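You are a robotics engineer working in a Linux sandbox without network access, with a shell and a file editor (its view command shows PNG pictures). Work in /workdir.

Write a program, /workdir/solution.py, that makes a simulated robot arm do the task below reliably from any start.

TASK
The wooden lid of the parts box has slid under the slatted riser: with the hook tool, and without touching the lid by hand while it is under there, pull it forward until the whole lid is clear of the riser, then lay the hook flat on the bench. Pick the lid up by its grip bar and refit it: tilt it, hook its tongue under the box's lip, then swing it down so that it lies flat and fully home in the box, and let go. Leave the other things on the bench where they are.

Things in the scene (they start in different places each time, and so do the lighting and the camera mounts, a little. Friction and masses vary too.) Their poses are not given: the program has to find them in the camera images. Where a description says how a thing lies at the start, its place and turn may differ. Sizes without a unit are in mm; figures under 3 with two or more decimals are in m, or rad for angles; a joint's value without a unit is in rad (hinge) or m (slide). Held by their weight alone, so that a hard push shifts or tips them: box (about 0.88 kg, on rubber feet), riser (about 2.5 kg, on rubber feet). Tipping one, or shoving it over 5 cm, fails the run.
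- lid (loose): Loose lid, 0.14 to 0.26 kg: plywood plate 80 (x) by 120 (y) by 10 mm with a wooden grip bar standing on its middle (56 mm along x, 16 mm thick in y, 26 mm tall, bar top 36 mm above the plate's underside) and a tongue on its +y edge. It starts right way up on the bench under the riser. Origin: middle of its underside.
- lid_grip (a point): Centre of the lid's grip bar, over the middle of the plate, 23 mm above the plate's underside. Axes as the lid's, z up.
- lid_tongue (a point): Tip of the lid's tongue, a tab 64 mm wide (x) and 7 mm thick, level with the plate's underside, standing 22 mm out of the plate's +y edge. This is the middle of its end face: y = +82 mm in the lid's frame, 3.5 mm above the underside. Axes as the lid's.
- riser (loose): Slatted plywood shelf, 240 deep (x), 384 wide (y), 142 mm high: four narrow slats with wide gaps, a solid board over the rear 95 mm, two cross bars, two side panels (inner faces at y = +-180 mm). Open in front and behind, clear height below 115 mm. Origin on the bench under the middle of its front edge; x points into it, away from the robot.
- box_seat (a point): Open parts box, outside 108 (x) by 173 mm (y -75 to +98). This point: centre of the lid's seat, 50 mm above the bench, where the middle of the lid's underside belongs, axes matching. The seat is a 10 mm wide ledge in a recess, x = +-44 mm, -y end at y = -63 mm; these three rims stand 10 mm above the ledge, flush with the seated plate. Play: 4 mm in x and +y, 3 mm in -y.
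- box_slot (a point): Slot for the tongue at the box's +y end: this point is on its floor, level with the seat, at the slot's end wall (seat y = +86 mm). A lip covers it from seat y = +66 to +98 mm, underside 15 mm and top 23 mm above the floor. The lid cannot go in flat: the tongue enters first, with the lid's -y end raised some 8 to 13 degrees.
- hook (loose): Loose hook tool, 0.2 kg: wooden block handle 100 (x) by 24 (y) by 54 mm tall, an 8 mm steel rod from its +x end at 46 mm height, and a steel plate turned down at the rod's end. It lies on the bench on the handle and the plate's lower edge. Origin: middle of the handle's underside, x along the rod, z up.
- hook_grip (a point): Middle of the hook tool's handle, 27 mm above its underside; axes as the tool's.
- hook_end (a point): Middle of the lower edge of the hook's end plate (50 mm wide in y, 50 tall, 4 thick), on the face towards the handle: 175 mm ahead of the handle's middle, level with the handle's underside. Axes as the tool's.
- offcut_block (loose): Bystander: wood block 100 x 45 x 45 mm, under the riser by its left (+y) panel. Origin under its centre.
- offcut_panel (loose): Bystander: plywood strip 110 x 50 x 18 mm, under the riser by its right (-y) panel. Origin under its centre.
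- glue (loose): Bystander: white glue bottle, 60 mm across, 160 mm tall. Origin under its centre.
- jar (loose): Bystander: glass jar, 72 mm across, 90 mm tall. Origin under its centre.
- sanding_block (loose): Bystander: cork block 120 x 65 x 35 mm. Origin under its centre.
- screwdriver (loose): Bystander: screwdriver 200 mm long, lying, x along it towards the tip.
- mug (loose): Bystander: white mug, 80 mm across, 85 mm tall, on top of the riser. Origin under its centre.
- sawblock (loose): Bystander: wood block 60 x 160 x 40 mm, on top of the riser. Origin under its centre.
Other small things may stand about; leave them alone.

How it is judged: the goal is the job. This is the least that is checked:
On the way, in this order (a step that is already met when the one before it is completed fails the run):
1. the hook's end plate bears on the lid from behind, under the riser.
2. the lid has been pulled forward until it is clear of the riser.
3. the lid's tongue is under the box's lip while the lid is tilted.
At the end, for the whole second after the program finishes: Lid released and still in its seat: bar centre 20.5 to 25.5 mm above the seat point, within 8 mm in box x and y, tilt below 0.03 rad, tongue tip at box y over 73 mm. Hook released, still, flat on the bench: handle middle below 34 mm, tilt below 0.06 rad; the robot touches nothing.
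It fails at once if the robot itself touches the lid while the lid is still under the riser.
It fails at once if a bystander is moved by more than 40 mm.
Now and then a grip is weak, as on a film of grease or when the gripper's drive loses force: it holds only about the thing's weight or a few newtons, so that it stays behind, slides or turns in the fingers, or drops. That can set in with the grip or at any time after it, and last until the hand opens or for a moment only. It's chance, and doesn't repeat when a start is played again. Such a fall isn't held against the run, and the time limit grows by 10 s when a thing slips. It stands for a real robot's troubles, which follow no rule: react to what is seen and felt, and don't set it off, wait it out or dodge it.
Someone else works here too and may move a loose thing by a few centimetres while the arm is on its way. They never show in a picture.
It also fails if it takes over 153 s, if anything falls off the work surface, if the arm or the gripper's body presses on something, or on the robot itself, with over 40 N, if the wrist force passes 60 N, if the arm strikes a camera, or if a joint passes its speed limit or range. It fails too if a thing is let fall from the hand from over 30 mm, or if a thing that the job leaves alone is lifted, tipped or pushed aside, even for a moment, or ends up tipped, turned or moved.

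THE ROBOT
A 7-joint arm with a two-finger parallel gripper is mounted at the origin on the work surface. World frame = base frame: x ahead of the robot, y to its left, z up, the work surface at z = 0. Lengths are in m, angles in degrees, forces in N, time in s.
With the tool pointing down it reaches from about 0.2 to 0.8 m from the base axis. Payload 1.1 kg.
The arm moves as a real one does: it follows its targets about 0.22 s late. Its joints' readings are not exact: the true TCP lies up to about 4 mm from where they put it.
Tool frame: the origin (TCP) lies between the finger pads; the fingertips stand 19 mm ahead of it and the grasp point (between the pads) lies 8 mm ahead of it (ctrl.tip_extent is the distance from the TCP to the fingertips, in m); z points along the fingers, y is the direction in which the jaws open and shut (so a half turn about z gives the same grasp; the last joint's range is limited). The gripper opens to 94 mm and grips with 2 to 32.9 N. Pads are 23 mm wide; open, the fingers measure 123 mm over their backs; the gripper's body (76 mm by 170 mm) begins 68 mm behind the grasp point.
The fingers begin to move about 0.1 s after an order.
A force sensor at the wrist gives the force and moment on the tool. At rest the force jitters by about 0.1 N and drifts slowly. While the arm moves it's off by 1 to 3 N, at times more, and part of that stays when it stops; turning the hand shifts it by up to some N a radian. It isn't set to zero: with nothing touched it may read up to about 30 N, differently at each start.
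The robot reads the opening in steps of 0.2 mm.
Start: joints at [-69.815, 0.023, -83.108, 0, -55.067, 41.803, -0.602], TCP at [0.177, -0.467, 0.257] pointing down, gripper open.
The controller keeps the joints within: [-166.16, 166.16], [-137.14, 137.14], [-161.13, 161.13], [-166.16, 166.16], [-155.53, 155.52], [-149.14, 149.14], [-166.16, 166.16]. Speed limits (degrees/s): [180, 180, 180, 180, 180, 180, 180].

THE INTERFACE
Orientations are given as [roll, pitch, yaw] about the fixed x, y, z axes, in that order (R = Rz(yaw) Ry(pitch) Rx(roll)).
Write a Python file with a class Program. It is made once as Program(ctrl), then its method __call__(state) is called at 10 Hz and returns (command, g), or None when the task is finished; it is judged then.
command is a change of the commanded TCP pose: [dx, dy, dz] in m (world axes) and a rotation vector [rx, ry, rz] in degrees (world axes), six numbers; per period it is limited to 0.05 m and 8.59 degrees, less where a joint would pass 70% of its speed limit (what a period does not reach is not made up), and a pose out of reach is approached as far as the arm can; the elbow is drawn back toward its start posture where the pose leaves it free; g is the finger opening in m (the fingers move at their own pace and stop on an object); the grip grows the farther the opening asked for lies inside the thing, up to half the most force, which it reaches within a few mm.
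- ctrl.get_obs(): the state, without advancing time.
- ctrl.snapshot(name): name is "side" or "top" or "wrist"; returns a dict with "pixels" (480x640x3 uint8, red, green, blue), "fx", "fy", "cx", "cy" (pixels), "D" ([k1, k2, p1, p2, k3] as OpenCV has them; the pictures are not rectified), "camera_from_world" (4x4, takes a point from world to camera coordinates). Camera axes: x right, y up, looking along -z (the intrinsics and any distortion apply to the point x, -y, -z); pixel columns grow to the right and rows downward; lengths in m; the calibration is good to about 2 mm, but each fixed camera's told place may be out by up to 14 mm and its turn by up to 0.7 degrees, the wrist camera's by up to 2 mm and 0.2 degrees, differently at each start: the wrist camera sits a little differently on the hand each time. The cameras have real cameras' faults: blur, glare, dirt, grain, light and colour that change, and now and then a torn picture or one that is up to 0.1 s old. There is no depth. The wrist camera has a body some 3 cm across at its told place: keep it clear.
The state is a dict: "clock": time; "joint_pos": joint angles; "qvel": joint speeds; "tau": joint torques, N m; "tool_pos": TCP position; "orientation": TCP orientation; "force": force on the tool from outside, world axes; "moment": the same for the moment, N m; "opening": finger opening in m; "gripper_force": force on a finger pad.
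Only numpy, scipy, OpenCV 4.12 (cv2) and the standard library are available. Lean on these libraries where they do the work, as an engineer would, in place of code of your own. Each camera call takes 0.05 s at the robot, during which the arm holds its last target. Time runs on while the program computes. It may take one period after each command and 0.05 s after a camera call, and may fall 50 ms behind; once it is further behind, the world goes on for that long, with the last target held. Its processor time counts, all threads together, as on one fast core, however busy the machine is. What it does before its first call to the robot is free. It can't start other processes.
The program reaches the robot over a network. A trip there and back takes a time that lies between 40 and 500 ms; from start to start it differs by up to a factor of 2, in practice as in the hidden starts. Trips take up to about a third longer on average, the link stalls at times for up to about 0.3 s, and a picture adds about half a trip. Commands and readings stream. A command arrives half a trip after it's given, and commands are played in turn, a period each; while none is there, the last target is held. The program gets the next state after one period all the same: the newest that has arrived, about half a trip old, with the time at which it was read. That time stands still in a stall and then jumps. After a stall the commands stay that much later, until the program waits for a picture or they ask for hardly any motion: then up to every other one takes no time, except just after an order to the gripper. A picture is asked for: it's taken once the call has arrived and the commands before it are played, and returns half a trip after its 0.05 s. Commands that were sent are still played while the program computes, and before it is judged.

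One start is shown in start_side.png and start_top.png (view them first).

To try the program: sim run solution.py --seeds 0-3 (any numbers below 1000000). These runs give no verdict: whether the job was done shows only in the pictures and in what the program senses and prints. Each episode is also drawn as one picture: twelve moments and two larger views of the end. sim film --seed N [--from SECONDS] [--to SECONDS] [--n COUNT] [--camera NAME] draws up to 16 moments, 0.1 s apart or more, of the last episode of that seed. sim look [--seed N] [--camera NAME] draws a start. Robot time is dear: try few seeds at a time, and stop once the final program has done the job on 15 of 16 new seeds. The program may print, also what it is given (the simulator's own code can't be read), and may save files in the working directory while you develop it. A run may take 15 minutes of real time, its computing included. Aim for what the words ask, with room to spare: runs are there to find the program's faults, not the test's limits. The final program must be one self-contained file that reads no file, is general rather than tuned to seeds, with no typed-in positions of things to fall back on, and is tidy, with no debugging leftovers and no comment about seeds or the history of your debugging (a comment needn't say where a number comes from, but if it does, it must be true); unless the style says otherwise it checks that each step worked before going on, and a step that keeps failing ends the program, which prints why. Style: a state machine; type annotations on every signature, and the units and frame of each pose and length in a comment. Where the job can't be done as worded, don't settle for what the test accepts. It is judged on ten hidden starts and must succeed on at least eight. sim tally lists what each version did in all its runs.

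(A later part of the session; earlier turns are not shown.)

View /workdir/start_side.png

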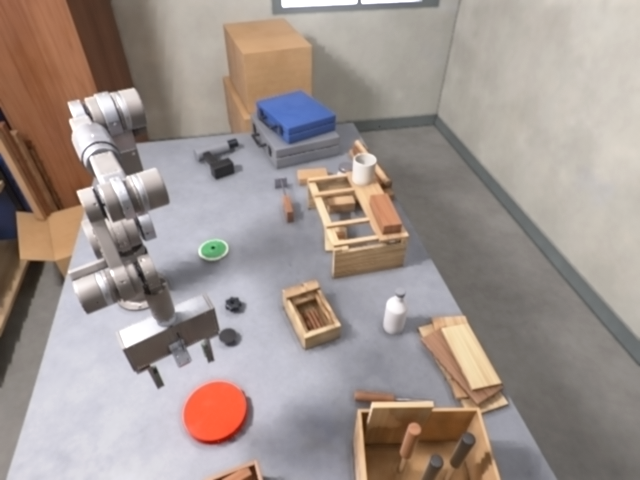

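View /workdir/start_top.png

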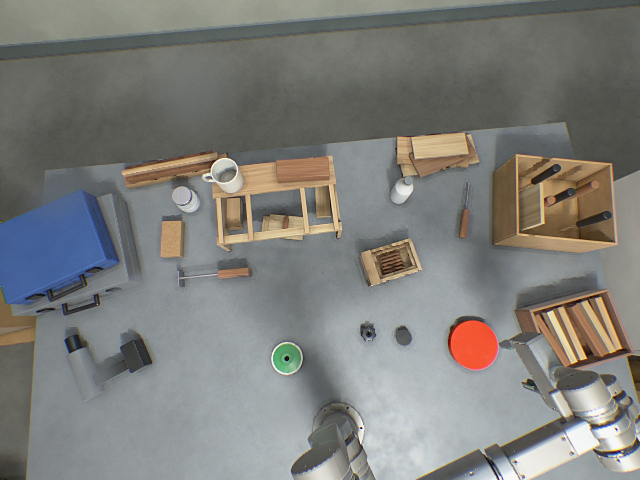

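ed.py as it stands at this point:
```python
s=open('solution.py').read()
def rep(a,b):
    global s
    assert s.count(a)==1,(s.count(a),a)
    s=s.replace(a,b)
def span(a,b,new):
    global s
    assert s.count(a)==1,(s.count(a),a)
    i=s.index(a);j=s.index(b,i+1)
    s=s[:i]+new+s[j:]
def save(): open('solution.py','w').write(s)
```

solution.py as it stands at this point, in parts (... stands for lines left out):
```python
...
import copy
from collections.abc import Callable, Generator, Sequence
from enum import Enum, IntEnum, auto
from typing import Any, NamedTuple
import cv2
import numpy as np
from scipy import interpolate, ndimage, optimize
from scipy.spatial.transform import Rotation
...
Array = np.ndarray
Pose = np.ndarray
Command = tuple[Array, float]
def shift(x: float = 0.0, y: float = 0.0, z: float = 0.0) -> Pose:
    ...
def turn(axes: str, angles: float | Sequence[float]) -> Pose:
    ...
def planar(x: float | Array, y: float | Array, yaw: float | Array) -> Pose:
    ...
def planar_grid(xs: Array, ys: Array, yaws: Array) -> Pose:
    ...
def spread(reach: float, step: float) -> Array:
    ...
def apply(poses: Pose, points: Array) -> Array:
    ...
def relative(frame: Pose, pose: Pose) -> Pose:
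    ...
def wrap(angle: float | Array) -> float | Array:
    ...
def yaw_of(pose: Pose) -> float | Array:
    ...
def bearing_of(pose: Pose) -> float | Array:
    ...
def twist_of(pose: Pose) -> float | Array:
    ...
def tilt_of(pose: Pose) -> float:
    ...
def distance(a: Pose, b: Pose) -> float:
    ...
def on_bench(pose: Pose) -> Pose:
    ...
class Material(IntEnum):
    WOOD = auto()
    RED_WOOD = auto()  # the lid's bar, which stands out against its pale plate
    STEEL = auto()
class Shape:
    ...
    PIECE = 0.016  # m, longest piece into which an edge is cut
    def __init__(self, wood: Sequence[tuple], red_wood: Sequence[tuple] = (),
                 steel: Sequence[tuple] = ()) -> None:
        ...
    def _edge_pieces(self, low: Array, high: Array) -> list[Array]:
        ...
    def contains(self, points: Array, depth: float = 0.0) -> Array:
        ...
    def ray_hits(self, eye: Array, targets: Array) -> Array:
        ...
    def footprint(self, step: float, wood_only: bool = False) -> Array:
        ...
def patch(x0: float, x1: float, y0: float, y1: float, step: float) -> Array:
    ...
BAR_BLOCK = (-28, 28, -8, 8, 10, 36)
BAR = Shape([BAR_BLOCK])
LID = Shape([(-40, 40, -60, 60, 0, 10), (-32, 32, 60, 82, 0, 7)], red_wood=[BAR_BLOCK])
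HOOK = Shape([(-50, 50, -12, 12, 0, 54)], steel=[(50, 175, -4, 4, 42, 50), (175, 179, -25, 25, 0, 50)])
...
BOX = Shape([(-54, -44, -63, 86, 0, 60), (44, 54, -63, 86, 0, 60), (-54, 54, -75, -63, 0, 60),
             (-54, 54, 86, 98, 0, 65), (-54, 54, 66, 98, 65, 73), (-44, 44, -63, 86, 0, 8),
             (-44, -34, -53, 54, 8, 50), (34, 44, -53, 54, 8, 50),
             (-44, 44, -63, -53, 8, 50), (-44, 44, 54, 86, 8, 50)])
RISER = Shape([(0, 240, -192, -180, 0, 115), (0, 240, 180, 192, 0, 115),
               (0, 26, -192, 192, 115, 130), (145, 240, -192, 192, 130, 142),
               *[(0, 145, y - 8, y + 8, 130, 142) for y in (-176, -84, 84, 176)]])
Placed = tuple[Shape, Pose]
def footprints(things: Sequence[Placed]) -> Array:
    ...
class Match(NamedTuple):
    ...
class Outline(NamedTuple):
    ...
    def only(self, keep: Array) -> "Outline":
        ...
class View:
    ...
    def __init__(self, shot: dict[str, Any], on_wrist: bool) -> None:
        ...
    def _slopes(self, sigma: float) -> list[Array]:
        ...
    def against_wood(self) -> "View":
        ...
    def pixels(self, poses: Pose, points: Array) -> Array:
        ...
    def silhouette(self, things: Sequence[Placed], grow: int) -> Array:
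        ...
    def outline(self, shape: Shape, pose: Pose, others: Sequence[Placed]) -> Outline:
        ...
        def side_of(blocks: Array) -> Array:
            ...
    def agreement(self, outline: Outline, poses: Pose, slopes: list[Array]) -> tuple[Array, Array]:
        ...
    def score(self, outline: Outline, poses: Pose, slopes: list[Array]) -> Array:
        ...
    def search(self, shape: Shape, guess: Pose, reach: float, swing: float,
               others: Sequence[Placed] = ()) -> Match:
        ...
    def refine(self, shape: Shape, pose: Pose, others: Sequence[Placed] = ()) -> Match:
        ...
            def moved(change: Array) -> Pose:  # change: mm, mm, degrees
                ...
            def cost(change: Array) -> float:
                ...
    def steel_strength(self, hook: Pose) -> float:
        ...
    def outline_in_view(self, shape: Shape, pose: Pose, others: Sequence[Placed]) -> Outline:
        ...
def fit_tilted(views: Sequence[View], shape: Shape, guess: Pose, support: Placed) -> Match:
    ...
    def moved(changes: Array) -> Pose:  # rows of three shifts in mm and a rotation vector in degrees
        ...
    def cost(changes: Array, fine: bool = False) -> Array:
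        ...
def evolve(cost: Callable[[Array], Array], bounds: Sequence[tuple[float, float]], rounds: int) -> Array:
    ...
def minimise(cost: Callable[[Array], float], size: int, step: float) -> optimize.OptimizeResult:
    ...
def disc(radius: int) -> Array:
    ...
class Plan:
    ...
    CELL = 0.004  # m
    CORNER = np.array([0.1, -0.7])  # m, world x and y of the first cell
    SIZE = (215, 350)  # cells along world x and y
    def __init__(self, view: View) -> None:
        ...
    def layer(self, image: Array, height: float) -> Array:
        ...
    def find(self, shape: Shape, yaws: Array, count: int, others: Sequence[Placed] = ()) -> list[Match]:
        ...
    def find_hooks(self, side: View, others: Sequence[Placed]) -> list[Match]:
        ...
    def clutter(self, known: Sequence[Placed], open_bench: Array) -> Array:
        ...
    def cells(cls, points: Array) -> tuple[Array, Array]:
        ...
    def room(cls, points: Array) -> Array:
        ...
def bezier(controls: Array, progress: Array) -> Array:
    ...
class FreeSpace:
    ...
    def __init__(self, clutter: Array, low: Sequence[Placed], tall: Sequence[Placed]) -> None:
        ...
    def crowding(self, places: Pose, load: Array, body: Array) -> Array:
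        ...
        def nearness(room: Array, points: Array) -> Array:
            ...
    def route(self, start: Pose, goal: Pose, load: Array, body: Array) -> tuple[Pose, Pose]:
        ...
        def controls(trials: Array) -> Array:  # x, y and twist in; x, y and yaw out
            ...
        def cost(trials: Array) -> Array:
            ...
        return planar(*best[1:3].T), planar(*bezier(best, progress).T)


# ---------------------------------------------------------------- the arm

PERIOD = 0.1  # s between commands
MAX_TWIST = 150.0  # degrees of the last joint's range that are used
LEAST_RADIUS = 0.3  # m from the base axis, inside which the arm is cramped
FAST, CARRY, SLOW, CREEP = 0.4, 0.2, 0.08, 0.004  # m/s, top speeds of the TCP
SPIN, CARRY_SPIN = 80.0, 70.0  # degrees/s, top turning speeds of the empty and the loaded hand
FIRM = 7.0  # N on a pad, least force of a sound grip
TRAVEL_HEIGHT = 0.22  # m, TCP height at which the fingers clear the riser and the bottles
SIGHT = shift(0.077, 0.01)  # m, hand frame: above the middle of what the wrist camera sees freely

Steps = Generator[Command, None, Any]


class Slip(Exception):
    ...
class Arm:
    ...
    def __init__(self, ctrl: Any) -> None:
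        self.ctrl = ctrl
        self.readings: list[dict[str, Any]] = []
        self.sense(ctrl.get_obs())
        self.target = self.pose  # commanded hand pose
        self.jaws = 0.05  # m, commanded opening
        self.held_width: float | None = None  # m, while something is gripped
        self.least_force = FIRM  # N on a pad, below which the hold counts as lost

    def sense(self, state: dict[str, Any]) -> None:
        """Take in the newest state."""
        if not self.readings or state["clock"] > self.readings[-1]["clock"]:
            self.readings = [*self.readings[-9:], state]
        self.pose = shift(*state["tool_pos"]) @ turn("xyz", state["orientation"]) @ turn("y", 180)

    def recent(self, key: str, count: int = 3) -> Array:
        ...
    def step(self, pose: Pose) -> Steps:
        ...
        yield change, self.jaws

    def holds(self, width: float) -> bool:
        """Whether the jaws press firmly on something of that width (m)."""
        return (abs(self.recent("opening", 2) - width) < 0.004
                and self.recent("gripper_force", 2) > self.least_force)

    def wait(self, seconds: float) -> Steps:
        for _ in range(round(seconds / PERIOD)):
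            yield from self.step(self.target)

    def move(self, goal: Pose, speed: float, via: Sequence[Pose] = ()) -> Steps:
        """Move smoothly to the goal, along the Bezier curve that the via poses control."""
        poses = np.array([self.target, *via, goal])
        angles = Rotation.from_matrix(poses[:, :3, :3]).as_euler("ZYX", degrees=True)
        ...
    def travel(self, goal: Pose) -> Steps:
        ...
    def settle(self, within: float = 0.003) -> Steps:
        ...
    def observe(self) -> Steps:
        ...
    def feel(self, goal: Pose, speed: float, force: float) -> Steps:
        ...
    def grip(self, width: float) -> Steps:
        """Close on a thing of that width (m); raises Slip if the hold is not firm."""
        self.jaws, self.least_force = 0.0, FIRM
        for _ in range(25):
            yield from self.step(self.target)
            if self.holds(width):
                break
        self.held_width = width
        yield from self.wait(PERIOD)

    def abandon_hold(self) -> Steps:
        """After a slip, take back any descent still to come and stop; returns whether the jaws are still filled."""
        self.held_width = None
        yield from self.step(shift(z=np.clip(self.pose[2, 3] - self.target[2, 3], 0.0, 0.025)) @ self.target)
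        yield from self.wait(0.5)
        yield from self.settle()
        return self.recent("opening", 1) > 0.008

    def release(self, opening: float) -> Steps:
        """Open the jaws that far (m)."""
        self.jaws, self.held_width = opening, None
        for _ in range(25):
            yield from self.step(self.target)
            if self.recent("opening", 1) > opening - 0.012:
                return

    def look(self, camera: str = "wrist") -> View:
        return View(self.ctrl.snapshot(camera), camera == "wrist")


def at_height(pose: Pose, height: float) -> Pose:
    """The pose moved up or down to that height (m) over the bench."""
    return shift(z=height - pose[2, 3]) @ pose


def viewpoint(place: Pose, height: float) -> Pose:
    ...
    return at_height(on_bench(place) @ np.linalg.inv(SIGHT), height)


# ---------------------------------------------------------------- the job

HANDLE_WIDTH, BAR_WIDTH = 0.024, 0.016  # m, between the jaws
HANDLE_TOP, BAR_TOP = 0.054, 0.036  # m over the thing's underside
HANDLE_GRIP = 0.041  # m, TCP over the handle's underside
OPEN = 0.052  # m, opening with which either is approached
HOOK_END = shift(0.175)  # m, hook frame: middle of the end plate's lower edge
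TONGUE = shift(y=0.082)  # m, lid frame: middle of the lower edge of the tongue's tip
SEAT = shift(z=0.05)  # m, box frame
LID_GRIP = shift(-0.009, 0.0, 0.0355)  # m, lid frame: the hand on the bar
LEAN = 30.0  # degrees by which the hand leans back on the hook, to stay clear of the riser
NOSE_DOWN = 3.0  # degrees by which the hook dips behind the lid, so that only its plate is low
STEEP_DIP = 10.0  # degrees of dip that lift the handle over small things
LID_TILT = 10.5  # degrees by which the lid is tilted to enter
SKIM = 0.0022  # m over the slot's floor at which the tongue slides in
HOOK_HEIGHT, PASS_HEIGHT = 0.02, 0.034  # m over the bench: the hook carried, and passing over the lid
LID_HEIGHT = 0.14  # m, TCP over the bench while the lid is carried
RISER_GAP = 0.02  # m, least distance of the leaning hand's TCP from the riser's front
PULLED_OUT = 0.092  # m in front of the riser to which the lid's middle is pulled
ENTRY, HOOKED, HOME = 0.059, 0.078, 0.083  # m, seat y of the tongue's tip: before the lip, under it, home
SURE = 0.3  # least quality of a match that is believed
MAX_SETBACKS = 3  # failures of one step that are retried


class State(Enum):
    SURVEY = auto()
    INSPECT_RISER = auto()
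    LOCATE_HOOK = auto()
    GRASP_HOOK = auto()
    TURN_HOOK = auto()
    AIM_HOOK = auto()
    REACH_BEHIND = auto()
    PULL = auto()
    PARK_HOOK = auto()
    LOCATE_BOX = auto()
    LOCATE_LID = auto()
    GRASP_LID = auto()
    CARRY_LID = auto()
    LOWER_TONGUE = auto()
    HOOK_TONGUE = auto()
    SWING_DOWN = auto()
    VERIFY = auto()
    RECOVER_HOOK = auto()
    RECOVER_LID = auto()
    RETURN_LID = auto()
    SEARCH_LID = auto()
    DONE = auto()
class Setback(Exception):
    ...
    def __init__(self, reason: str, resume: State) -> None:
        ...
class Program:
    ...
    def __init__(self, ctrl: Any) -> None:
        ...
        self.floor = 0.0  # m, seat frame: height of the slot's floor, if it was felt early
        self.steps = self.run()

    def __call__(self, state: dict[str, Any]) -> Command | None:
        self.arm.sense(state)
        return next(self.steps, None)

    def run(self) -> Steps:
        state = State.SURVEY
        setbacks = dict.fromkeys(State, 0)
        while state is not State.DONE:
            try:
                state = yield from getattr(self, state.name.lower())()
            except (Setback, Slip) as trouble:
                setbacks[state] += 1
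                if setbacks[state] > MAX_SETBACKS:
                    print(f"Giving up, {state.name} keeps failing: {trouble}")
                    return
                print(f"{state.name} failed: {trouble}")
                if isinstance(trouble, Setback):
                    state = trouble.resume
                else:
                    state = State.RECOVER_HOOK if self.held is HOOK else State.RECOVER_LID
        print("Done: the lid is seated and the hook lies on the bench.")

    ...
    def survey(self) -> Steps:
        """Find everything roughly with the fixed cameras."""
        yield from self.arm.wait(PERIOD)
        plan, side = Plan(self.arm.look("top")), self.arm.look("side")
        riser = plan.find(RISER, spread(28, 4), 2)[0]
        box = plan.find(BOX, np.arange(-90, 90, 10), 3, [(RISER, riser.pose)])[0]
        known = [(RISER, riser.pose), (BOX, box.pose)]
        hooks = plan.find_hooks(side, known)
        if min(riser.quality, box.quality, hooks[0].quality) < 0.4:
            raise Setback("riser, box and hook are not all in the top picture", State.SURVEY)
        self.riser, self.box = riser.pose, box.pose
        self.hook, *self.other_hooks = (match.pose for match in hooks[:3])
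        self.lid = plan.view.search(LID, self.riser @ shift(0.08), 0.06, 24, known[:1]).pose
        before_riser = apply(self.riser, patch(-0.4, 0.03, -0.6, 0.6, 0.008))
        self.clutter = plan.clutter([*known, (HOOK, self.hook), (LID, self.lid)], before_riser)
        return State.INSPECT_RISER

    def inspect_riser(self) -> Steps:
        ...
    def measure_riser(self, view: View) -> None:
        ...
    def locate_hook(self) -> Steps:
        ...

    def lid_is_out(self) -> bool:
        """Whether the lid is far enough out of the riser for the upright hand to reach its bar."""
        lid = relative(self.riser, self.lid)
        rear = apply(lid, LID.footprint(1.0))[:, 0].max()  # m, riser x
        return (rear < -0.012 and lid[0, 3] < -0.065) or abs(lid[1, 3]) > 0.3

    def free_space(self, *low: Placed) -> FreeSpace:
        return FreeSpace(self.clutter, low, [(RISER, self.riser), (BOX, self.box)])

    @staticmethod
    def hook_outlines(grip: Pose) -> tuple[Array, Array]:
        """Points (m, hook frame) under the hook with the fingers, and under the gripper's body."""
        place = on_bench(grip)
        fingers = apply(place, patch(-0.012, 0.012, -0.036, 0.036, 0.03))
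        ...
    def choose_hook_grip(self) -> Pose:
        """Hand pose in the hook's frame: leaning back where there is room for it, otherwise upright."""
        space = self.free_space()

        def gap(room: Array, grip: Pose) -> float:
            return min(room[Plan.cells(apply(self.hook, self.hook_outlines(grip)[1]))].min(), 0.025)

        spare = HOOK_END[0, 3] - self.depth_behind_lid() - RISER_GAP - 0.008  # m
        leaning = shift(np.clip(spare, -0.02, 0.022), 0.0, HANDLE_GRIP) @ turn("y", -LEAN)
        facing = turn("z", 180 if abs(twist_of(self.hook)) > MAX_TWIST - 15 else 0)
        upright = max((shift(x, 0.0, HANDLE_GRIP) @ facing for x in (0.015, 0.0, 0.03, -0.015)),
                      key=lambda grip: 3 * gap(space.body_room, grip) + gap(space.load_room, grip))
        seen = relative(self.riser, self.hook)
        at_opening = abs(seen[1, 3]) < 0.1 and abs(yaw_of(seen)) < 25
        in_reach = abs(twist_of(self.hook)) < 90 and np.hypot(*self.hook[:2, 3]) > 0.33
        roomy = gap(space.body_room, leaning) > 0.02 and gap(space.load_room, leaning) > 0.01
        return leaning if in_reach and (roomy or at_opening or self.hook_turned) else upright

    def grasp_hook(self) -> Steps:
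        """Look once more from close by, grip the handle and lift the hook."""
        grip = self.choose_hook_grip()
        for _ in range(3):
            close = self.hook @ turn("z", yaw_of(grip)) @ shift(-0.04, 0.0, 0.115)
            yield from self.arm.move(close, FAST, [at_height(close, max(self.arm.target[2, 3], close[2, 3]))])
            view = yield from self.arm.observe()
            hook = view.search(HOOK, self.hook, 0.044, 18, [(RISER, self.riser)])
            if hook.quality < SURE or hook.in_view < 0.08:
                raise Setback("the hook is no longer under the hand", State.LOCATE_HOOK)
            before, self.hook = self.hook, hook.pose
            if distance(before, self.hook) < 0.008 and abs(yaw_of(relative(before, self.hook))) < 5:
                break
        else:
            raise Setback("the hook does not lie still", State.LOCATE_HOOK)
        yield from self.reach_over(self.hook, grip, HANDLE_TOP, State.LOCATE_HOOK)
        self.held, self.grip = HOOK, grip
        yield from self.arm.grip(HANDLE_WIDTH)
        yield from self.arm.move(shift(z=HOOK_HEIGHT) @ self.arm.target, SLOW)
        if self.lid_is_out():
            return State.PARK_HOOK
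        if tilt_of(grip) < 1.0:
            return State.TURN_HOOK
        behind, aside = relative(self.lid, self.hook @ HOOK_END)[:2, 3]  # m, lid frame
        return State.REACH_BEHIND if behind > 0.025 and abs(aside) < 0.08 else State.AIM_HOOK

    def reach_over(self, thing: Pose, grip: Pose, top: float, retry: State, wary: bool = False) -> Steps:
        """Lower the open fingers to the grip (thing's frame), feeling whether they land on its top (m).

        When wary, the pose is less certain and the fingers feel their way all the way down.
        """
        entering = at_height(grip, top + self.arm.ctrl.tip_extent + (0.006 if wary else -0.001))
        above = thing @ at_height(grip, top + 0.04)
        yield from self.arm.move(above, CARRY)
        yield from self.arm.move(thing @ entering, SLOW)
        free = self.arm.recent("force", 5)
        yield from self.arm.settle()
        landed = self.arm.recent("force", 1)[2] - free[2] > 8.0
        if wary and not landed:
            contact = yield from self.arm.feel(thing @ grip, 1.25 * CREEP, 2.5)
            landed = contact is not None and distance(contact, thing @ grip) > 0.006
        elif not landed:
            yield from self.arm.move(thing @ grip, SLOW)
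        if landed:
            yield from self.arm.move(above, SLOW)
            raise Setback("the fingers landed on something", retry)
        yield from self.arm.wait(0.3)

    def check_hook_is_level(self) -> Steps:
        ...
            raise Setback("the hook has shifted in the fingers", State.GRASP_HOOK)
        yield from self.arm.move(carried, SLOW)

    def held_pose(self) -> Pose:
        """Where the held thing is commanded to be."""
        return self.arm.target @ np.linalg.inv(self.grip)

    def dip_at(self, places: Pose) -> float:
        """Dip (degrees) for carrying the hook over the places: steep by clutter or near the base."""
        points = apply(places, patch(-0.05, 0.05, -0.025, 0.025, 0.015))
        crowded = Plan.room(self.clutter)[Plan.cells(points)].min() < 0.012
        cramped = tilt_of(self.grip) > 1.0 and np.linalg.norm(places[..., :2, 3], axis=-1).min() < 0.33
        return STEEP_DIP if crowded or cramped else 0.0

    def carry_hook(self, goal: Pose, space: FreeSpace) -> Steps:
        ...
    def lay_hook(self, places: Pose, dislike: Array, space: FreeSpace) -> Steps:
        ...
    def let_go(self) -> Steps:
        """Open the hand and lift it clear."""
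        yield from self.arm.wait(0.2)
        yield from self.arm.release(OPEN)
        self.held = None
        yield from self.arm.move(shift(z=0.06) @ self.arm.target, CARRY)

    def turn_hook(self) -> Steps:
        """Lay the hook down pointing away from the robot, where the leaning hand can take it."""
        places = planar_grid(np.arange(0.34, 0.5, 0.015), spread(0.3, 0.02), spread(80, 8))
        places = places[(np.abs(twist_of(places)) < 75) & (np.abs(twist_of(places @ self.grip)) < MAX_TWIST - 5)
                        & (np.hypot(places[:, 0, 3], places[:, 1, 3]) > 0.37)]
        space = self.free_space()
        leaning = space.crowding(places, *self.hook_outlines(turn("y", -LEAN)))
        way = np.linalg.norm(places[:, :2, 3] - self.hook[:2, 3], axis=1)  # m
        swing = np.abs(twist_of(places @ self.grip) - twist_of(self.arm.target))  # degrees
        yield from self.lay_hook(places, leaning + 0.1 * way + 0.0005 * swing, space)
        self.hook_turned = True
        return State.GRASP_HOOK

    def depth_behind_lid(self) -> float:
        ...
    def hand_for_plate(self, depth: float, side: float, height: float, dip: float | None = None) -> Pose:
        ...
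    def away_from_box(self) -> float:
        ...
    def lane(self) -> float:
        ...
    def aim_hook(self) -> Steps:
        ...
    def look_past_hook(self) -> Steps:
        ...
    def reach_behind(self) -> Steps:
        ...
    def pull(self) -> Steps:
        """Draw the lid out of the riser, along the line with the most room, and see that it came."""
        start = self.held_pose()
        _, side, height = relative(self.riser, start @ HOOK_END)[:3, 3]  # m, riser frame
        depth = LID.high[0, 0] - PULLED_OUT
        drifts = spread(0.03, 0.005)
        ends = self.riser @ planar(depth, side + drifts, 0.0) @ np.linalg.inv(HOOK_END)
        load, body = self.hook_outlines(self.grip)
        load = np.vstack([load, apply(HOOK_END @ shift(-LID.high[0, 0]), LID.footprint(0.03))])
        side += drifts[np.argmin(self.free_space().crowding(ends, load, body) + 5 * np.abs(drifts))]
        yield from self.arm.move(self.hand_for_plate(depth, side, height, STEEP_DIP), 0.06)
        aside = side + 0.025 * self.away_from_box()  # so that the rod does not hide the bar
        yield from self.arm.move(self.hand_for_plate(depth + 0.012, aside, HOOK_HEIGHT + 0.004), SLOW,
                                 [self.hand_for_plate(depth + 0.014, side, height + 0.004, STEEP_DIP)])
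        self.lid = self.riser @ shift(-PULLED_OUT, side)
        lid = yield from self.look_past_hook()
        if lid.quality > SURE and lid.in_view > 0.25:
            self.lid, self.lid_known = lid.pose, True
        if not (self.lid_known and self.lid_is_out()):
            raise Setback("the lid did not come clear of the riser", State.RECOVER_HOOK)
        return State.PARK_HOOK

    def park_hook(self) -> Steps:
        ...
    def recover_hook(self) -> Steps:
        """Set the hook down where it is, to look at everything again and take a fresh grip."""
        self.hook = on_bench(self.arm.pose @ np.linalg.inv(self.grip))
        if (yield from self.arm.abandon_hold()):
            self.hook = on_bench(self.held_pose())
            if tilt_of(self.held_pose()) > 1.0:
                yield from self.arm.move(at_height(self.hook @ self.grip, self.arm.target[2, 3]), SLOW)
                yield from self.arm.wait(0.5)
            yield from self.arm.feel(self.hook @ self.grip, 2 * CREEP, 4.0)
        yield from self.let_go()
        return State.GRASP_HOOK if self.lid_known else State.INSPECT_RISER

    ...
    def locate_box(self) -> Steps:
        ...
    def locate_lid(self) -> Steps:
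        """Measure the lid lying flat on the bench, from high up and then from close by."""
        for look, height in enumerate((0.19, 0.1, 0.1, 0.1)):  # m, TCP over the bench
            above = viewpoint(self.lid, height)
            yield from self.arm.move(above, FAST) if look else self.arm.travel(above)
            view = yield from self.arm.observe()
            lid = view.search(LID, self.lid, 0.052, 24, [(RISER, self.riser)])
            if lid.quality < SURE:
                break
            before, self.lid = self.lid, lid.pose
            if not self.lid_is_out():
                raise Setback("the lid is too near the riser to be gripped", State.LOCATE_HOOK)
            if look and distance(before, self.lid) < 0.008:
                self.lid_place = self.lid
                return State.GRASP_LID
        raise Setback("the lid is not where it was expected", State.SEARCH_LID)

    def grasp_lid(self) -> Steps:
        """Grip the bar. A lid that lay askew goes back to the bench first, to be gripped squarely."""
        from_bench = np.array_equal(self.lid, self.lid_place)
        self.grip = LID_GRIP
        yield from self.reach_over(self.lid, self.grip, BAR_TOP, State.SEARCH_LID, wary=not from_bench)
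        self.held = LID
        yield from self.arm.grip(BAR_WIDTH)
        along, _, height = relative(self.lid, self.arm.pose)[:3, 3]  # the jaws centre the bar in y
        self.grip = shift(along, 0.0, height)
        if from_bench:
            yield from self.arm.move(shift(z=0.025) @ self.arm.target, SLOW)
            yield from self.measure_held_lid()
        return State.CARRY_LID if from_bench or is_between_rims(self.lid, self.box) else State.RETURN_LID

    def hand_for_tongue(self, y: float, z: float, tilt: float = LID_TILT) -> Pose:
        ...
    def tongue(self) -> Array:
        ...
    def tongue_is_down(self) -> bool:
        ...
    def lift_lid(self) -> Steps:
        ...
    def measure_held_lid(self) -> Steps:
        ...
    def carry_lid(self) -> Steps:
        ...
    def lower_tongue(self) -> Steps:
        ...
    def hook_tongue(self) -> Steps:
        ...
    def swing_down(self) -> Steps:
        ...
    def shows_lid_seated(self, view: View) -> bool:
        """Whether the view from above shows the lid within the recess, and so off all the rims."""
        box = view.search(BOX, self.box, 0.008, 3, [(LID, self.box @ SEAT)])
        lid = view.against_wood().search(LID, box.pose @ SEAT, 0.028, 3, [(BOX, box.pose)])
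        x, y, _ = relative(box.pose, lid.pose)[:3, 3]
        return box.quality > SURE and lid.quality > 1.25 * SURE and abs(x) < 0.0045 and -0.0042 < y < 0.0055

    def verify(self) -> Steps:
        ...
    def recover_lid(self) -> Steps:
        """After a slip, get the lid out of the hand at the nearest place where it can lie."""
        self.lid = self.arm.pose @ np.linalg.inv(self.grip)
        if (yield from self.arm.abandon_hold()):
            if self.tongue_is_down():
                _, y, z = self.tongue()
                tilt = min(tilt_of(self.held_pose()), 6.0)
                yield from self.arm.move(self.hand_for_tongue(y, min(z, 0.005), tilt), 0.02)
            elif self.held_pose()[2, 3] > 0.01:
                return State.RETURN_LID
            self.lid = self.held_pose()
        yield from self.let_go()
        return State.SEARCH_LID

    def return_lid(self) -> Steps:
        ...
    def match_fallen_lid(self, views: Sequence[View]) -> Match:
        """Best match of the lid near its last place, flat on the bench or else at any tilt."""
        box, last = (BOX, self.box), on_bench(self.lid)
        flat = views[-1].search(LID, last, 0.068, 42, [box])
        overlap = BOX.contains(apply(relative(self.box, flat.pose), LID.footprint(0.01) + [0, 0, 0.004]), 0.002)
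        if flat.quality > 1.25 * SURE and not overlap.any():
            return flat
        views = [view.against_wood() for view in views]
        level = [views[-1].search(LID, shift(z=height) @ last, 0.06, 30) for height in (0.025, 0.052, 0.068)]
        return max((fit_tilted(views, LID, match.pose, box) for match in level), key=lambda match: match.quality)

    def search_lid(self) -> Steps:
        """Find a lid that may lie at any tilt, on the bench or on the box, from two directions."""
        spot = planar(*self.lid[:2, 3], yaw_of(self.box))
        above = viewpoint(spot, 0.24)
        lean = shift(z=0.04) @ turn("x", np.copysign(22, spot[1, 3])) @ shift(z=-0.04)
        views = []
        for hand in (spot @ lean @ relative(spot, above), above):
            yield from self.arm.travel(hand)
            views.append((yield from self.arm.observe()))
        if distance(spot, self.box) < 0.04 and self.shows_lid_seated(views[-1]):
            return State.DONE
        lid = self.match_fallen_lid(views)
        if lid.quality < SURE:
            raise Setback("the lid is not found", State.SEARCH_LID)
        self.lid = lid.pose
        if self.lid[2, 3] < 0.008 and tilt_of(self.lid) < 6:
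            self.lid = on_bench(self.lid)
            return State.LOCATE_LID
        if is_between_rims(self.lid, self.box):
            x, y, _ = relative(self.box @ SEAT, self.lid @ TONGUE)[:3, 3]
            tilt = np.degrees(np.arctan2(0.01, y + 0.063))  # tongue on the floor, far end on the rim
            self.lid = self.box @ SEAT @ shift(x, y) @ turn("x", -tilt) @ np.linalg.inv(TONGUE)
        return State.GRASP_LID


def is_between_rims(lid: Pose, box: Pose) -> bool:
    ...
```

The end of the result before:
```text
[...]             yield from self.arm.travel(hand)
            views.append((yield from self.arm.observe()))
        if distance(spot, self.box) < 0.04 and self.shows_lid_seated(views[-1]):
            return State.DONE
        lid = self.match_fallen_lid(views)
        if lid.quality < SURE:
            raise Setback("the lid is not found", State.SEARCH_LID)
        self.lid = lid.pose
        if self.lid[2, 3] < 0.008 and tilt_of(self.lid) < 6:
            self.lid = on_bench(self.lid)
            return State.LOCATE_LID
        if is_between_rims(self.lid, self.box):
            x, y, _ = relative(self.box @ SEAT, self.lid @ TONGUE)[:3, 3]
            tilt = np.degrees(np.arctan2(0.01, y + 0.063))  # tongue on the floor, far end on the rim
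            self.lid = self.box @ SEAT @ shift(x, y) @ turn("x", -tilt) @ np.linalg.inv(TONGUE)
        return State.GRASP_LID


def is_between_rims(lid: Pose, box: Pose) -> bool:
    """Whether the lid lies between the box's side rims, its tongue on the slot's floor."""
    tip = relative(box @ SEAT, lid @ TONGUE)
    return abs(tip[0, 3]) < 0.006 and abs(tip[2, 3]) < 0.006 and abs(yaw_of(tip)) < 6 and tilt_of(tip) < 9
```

```bash
cd /workdir; python3 - <<'E'
from ed import *
rep('''        self.pose = shift(*state["tool_pos"]) @ turn("xyz", state["orientation"]) @ turn("y", 180)
''','''        self.pose = hand_pose(state)  # measured hand pose
''')
rep("def at_height(",'''def hand_pose(state: dict[str, Any]) -> Pose:
    """The hand's pose in a robot state."""
    return shift(*state["tool_pos"]) @ turn("xyz", state["orientation"]) @ turn("y", 180)


def at_height(''')
rep("    def dip_at(",'''    def slip_pose(self) -> Pose:
        """Where the held thing was shortly before a slip was noticed."""
        return hand_pose(self.arm.readings[-4]) @ np.linalg.inv(self.grip)

    def dip_at(''')
rep("on_bench(self.arm.pose @ np.linalg.inv(self.grip))","on_bench(self.slip_pose())")
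rep("self.lid = self.arm.pose @ np.linalg.inv(self.grip)","self.lid = self.slip_pose()")
rep('''        yield from self.arm.move(shift(z=HOOK_HEIGHT) @ self.arm.target, SLOW)
        if self.lid_is_out():''','''        yield from self.lift_hook()
        if self.lid_is_out():''')
rep("    def reach_over(",'''    def lift_hook(self) -> Steps:
        """Lift the gripped hook; raises Slip if the wrist does not feel its weight."""
        empty = self.arm.empty_force
        yield from self.arm.move(shift(z=HOOK_HEIGHT) @ self.arm.target, SLOW)
        yield from self.arm.settle()
        yield from self.arm.wait(0.2)
        if empty[2] - self.arm.recent("force")[2] < 0.35 * HOOK_WEIGHT:
            raise Slip("the hook stayed on the bench")

    def reach_over(''')
rep("HANDLE_GRIP = 0.041","HOOK_WEIGHT = 2.0  # N\nHANDLE_GRIP = 0.041")
rep('''        self.jaws, self.least_force = 0.0, FIRM
        for _ in range(25):
''','''        self.jaws, self.least_force = 0.0, FIRM
        for _ in range(25):
            if self.recent("opening", 1) > width + 0.015:
                self.empty_force = self.recent("force", 2)
''')
rep("        self.least_force = FIRM  # N on","        self.empty_force = np.zeros(3)  # N, world: wrist force just before the jaws last closed\n        self.least_force = FIRM  # N on")
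rep("        empty = self.arm.empty_force\n","")
rep("if empty[2] - self","if self.arm.empty_force[2] - self")
rep("        space = self.free_space()\n        leaning = space.crowding","        space = self.free_space((BAR, self.lid))\n        leaning = space.crowding")
rep('''            above = viewpoint(self.lid, height)
            yield from self.arm.move(above, FAST) if look else self.arm.travel(above)
''','''            if height > 0.15:
                yield from self.arm.travel(viewpoint(self.lid, height))
            else:
                yield from self.arm.move(viewpoint(self.lid, height), FAST)
''')
rep("for look, height in enumerate((0.19, 0.1, 0.1, 0.1)):","for height in (0.19, 0.1, 0.1, 0.1):")
rep("if look and distance","if height < 0.15 and distance")
rep('''        self.grip = LID_GRIP
        yield from self.reach_over(self.lid, self.grip, BAR_TOP, State.SEARCH_LID, wary=not from_bench)
        self.held = LID
''','''        yield from self.reach_over(self.lid, LID_GRIP, BAR_TOP, State.SEARCH_LID, wary=not from_bench)
        self.held, self.grip = LID, LID_GRIP
''')
rep("SURE = 0.3  # least quality of a match that is believed","SURE, VERY_SURE = 0.3, 0.38  # least quality of a believed match: on the bench, and among the box's edges")
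rep("lid.quality > 1.25 * SURE","lid.quality > VERY_SURE")
rep("flat.quality > 1.25 * SURE and","flat.quality > VERY_SURE and flat.in_view > 0.35 and")
rep('''        if lid.quality < SURE:
            raise Setback("the lid is not found"''','''        if lid.quality < VERY_SURE:
            self.lid = shift(*(self.lid_place - spot)[:3, 3] * 0.4) @ spot  # next, look back along its way
            raise Setback("the lid is not found"''')
rep("        hooks = plan.find_hooks(side, known)\n        if min(","        hooks = [match for match in plan.find_hooks(side, known) if np.hypot(*match.pose[:2, 3]) < REACH]\n        if not hooks or min(")
rep("LEAST_RADIUS = 0.3 ","REACH = 0.82  # m from the base axis, beyond which nothing is picked up\nLEAST_RADIUS = 0.3 ")
rep("self.jaws = 0.05  #","self.jaws = OPEN  #")
rep("OPEN = 0.052  # m, opening with which either is approached\n","")
rep("FIRM = 7.0","OPEN = 0.052  # m, opening of the empty jaws\nFIRM = 7.0")
span("    def release(","    def look(",'''    def release(self) -> Steps:
        """Open the jaws."""
        self.jaws, self.held_width = OPEN, None
        for _ in range(25):
            yield from self.step(self.target)
            if self.recent("opening", 1) > OPEN - 0.012:
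                return

''')
rep("self.arm.release(OPEN)","self.arm.release()")
rep('''    def wait(self, seconds: float) -> Steps:
''','''    def wait(self, seconds: float) -> Steps:
        """Hold the target."""
''')
rep('''    def look(self, camera: str = "wrist") -> View:
''','''    def look(self, camera: str = "wrist") -> View:
        """Take a picture."""
''')
rep('''    def run(self) -> Steps:
''','''    def run(self) -> Steps:
        """Go through the states until the job is done or one of them keeps failing."""
''')
rep('''*low: Placed) -> FreeSpace:
''','''*low: Placed) -> FreeSpace:
        """The room left by the clutter, the riser, the box and any further low things."""
''')
rep("        start = self.held_pose()\n        _, side, height = relative(self.riser, start @ HOOK_END)","        _, side, height = relative(self.riser, self.held_pose() @ HOOK_END)")
save()
d=open('devtail.py').read()
d=d.replace("    def wrap(",'''    def lift_hook(s):
        try: yield from super().lift_hook()
        finally: print('   weight %.2f'%(s.arm.empty_force[2]-s.arm.recent('force')[2]))
    def wrap(''')
open('devtail.py','w').write(d)
E
cat > summ.sh <<'E'
grep -E -A2 "VERIFY$" --no-group-separator -h $1 >/dev/null; awk '/^seed.*: |peaks|failed|Giving|Done|weight|feel True|Error|hooks|^    id/{print;next} /VERIFY$/{n=3} n>0{print;n--}' $1
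E
bash go.sh 100-103 > o1.txt; bash summ.sh o1.txt
```

```text
seed 100: ran (113.08 s, 3.34 s of it while the program computed)
  peaks (forces smoothed over 0.04 s; joint_speed as a share of its limit): {'wrist_N': 5.37, 'joint_speed': 0.51}
       hooks (510.3 469.0 0.0|-52.0)1.11 (514.8 478.8 0.0|101.5)0.69
    id 4918
       weight 2.05
       weight -0.37
    GRASP_HOOK failed: the jaws lost their hold
       weight 2.21
    109.0 VERIFY
       #16 BOX (364.6 -300.4 0.0|-3.1) d (-0.3 0.0 0.0|-0.1) q0.64 v1.10
       #16 LID (364.6 -300.2 50.0|-3.1) d (-0.0 0.2 0.0|0.1) q0.63 v0.64
    Done: the lid is seated and the hook lies on the bench.
seed 101: ran (95.97 s, 3.05 s of it while the program computed)
  peaks (forces smoothed over 0.04 s; joint_speed as a share of its limit): {'wrist_N': 7.1, 'joint_speed': 0.48}
       hooks (562.5 -386.3 0.0|58.2)1.05 (610.2 -480.0 0.0|-15.8)0.70
    id 99520
       weight 2.32
       weight 2.38
       feel True [ 0.5786 -0.0165 -0.0006]
    92.3 VERIFY
       #15 BOX (521.0 258.0 0.0|-1.2) d (-0.1 -0.7 0.0|0.0) q0.61 v1.10
       #15 LID (520.9 258.7 50.0|-1.1) d (-0.1 0.7 0.0|0.1) q0.63 v0.64
    Done: the lid is seated and the hook lies on the bench.
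seed 102: ran (86.44 s, 2.8 s of it while the program computed)
  peaks (forces smoothed over 0.04 s; joint_speed as a share of its limit): {'wrist_N': 7.7, 'joint_speed': 0.42}; upsets: ['hook was moved 26 mm at 8.4 s']
       hooks (482.5 336.7 0.0|10.8)1.16 (897.5 -314.4 0.0|174.7)0.60
    id 54526
       weight 2.21
       feel True [ 0.5541  0.0452 -0.0006]
    82.5 VERIFY
       #14 BOX (458.7 -324.0 0.0|-11.4) d (-0.1 0.1 0.0|0.0) q0.63 v1.10
       #14 LID (459.4 -322.7 50.0|-11.4) d (0.4 1.5 0.0|0.0) q0.57 v0.64
    Done: the lid is seated and the hook lies on the bench.
seed 103: ran (106.86 s, 4.39 s of it while the program computed)
  peaks (forces smoothed over 0.04 s; joint_speed as a share of its limit): {'wrist_N': 6.66, 'joint_speed': 0.59}; upsets: ['hook was moved 18 mm at 14.3 s']
       hooks (440.8 -456.8 0.0|68.5)1.00 (440.1 -459.0 0.0|-112.6)0.67
    SURVEY failed: riser, box and hook are not all in the top picture
       hooks (440.4 -457.5 0.0|68.4)1.01 (654.4 509.2 0.0|135.5)0.72
    SURVEY failed: riser, box and hook are not all in the top picture
       hooks (440.8 -457.8 0.0|68.5)1.01 (439.9 -458.8 0.0|-113.9)0.67
    id 50250
       weight 1.87
       weight 2.29
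    102.6 VERIFY
       #19 BOX (354.4 283.9 0.0|-12.7) d (-0.1 -0.2 0.0|0.0) q0.60 v1.10
       #19 LID (354.6 284.1 50.0|-12.7) d (0.2 0.3 0.0|0.1) q0.62 v0.64
    Done: the lid is seated and the hook lies on the bench.
seed 100 drawn, picture: /workdir/pics/film_26_100.png
seed 101 drawn, picture: /workdir/pics/film_26_101.png
seed 102 drawn, picture: /workdir/pics/film_26_102.png
seed 103 drawn, picture: /workdir/pics/film_26_103.png
```

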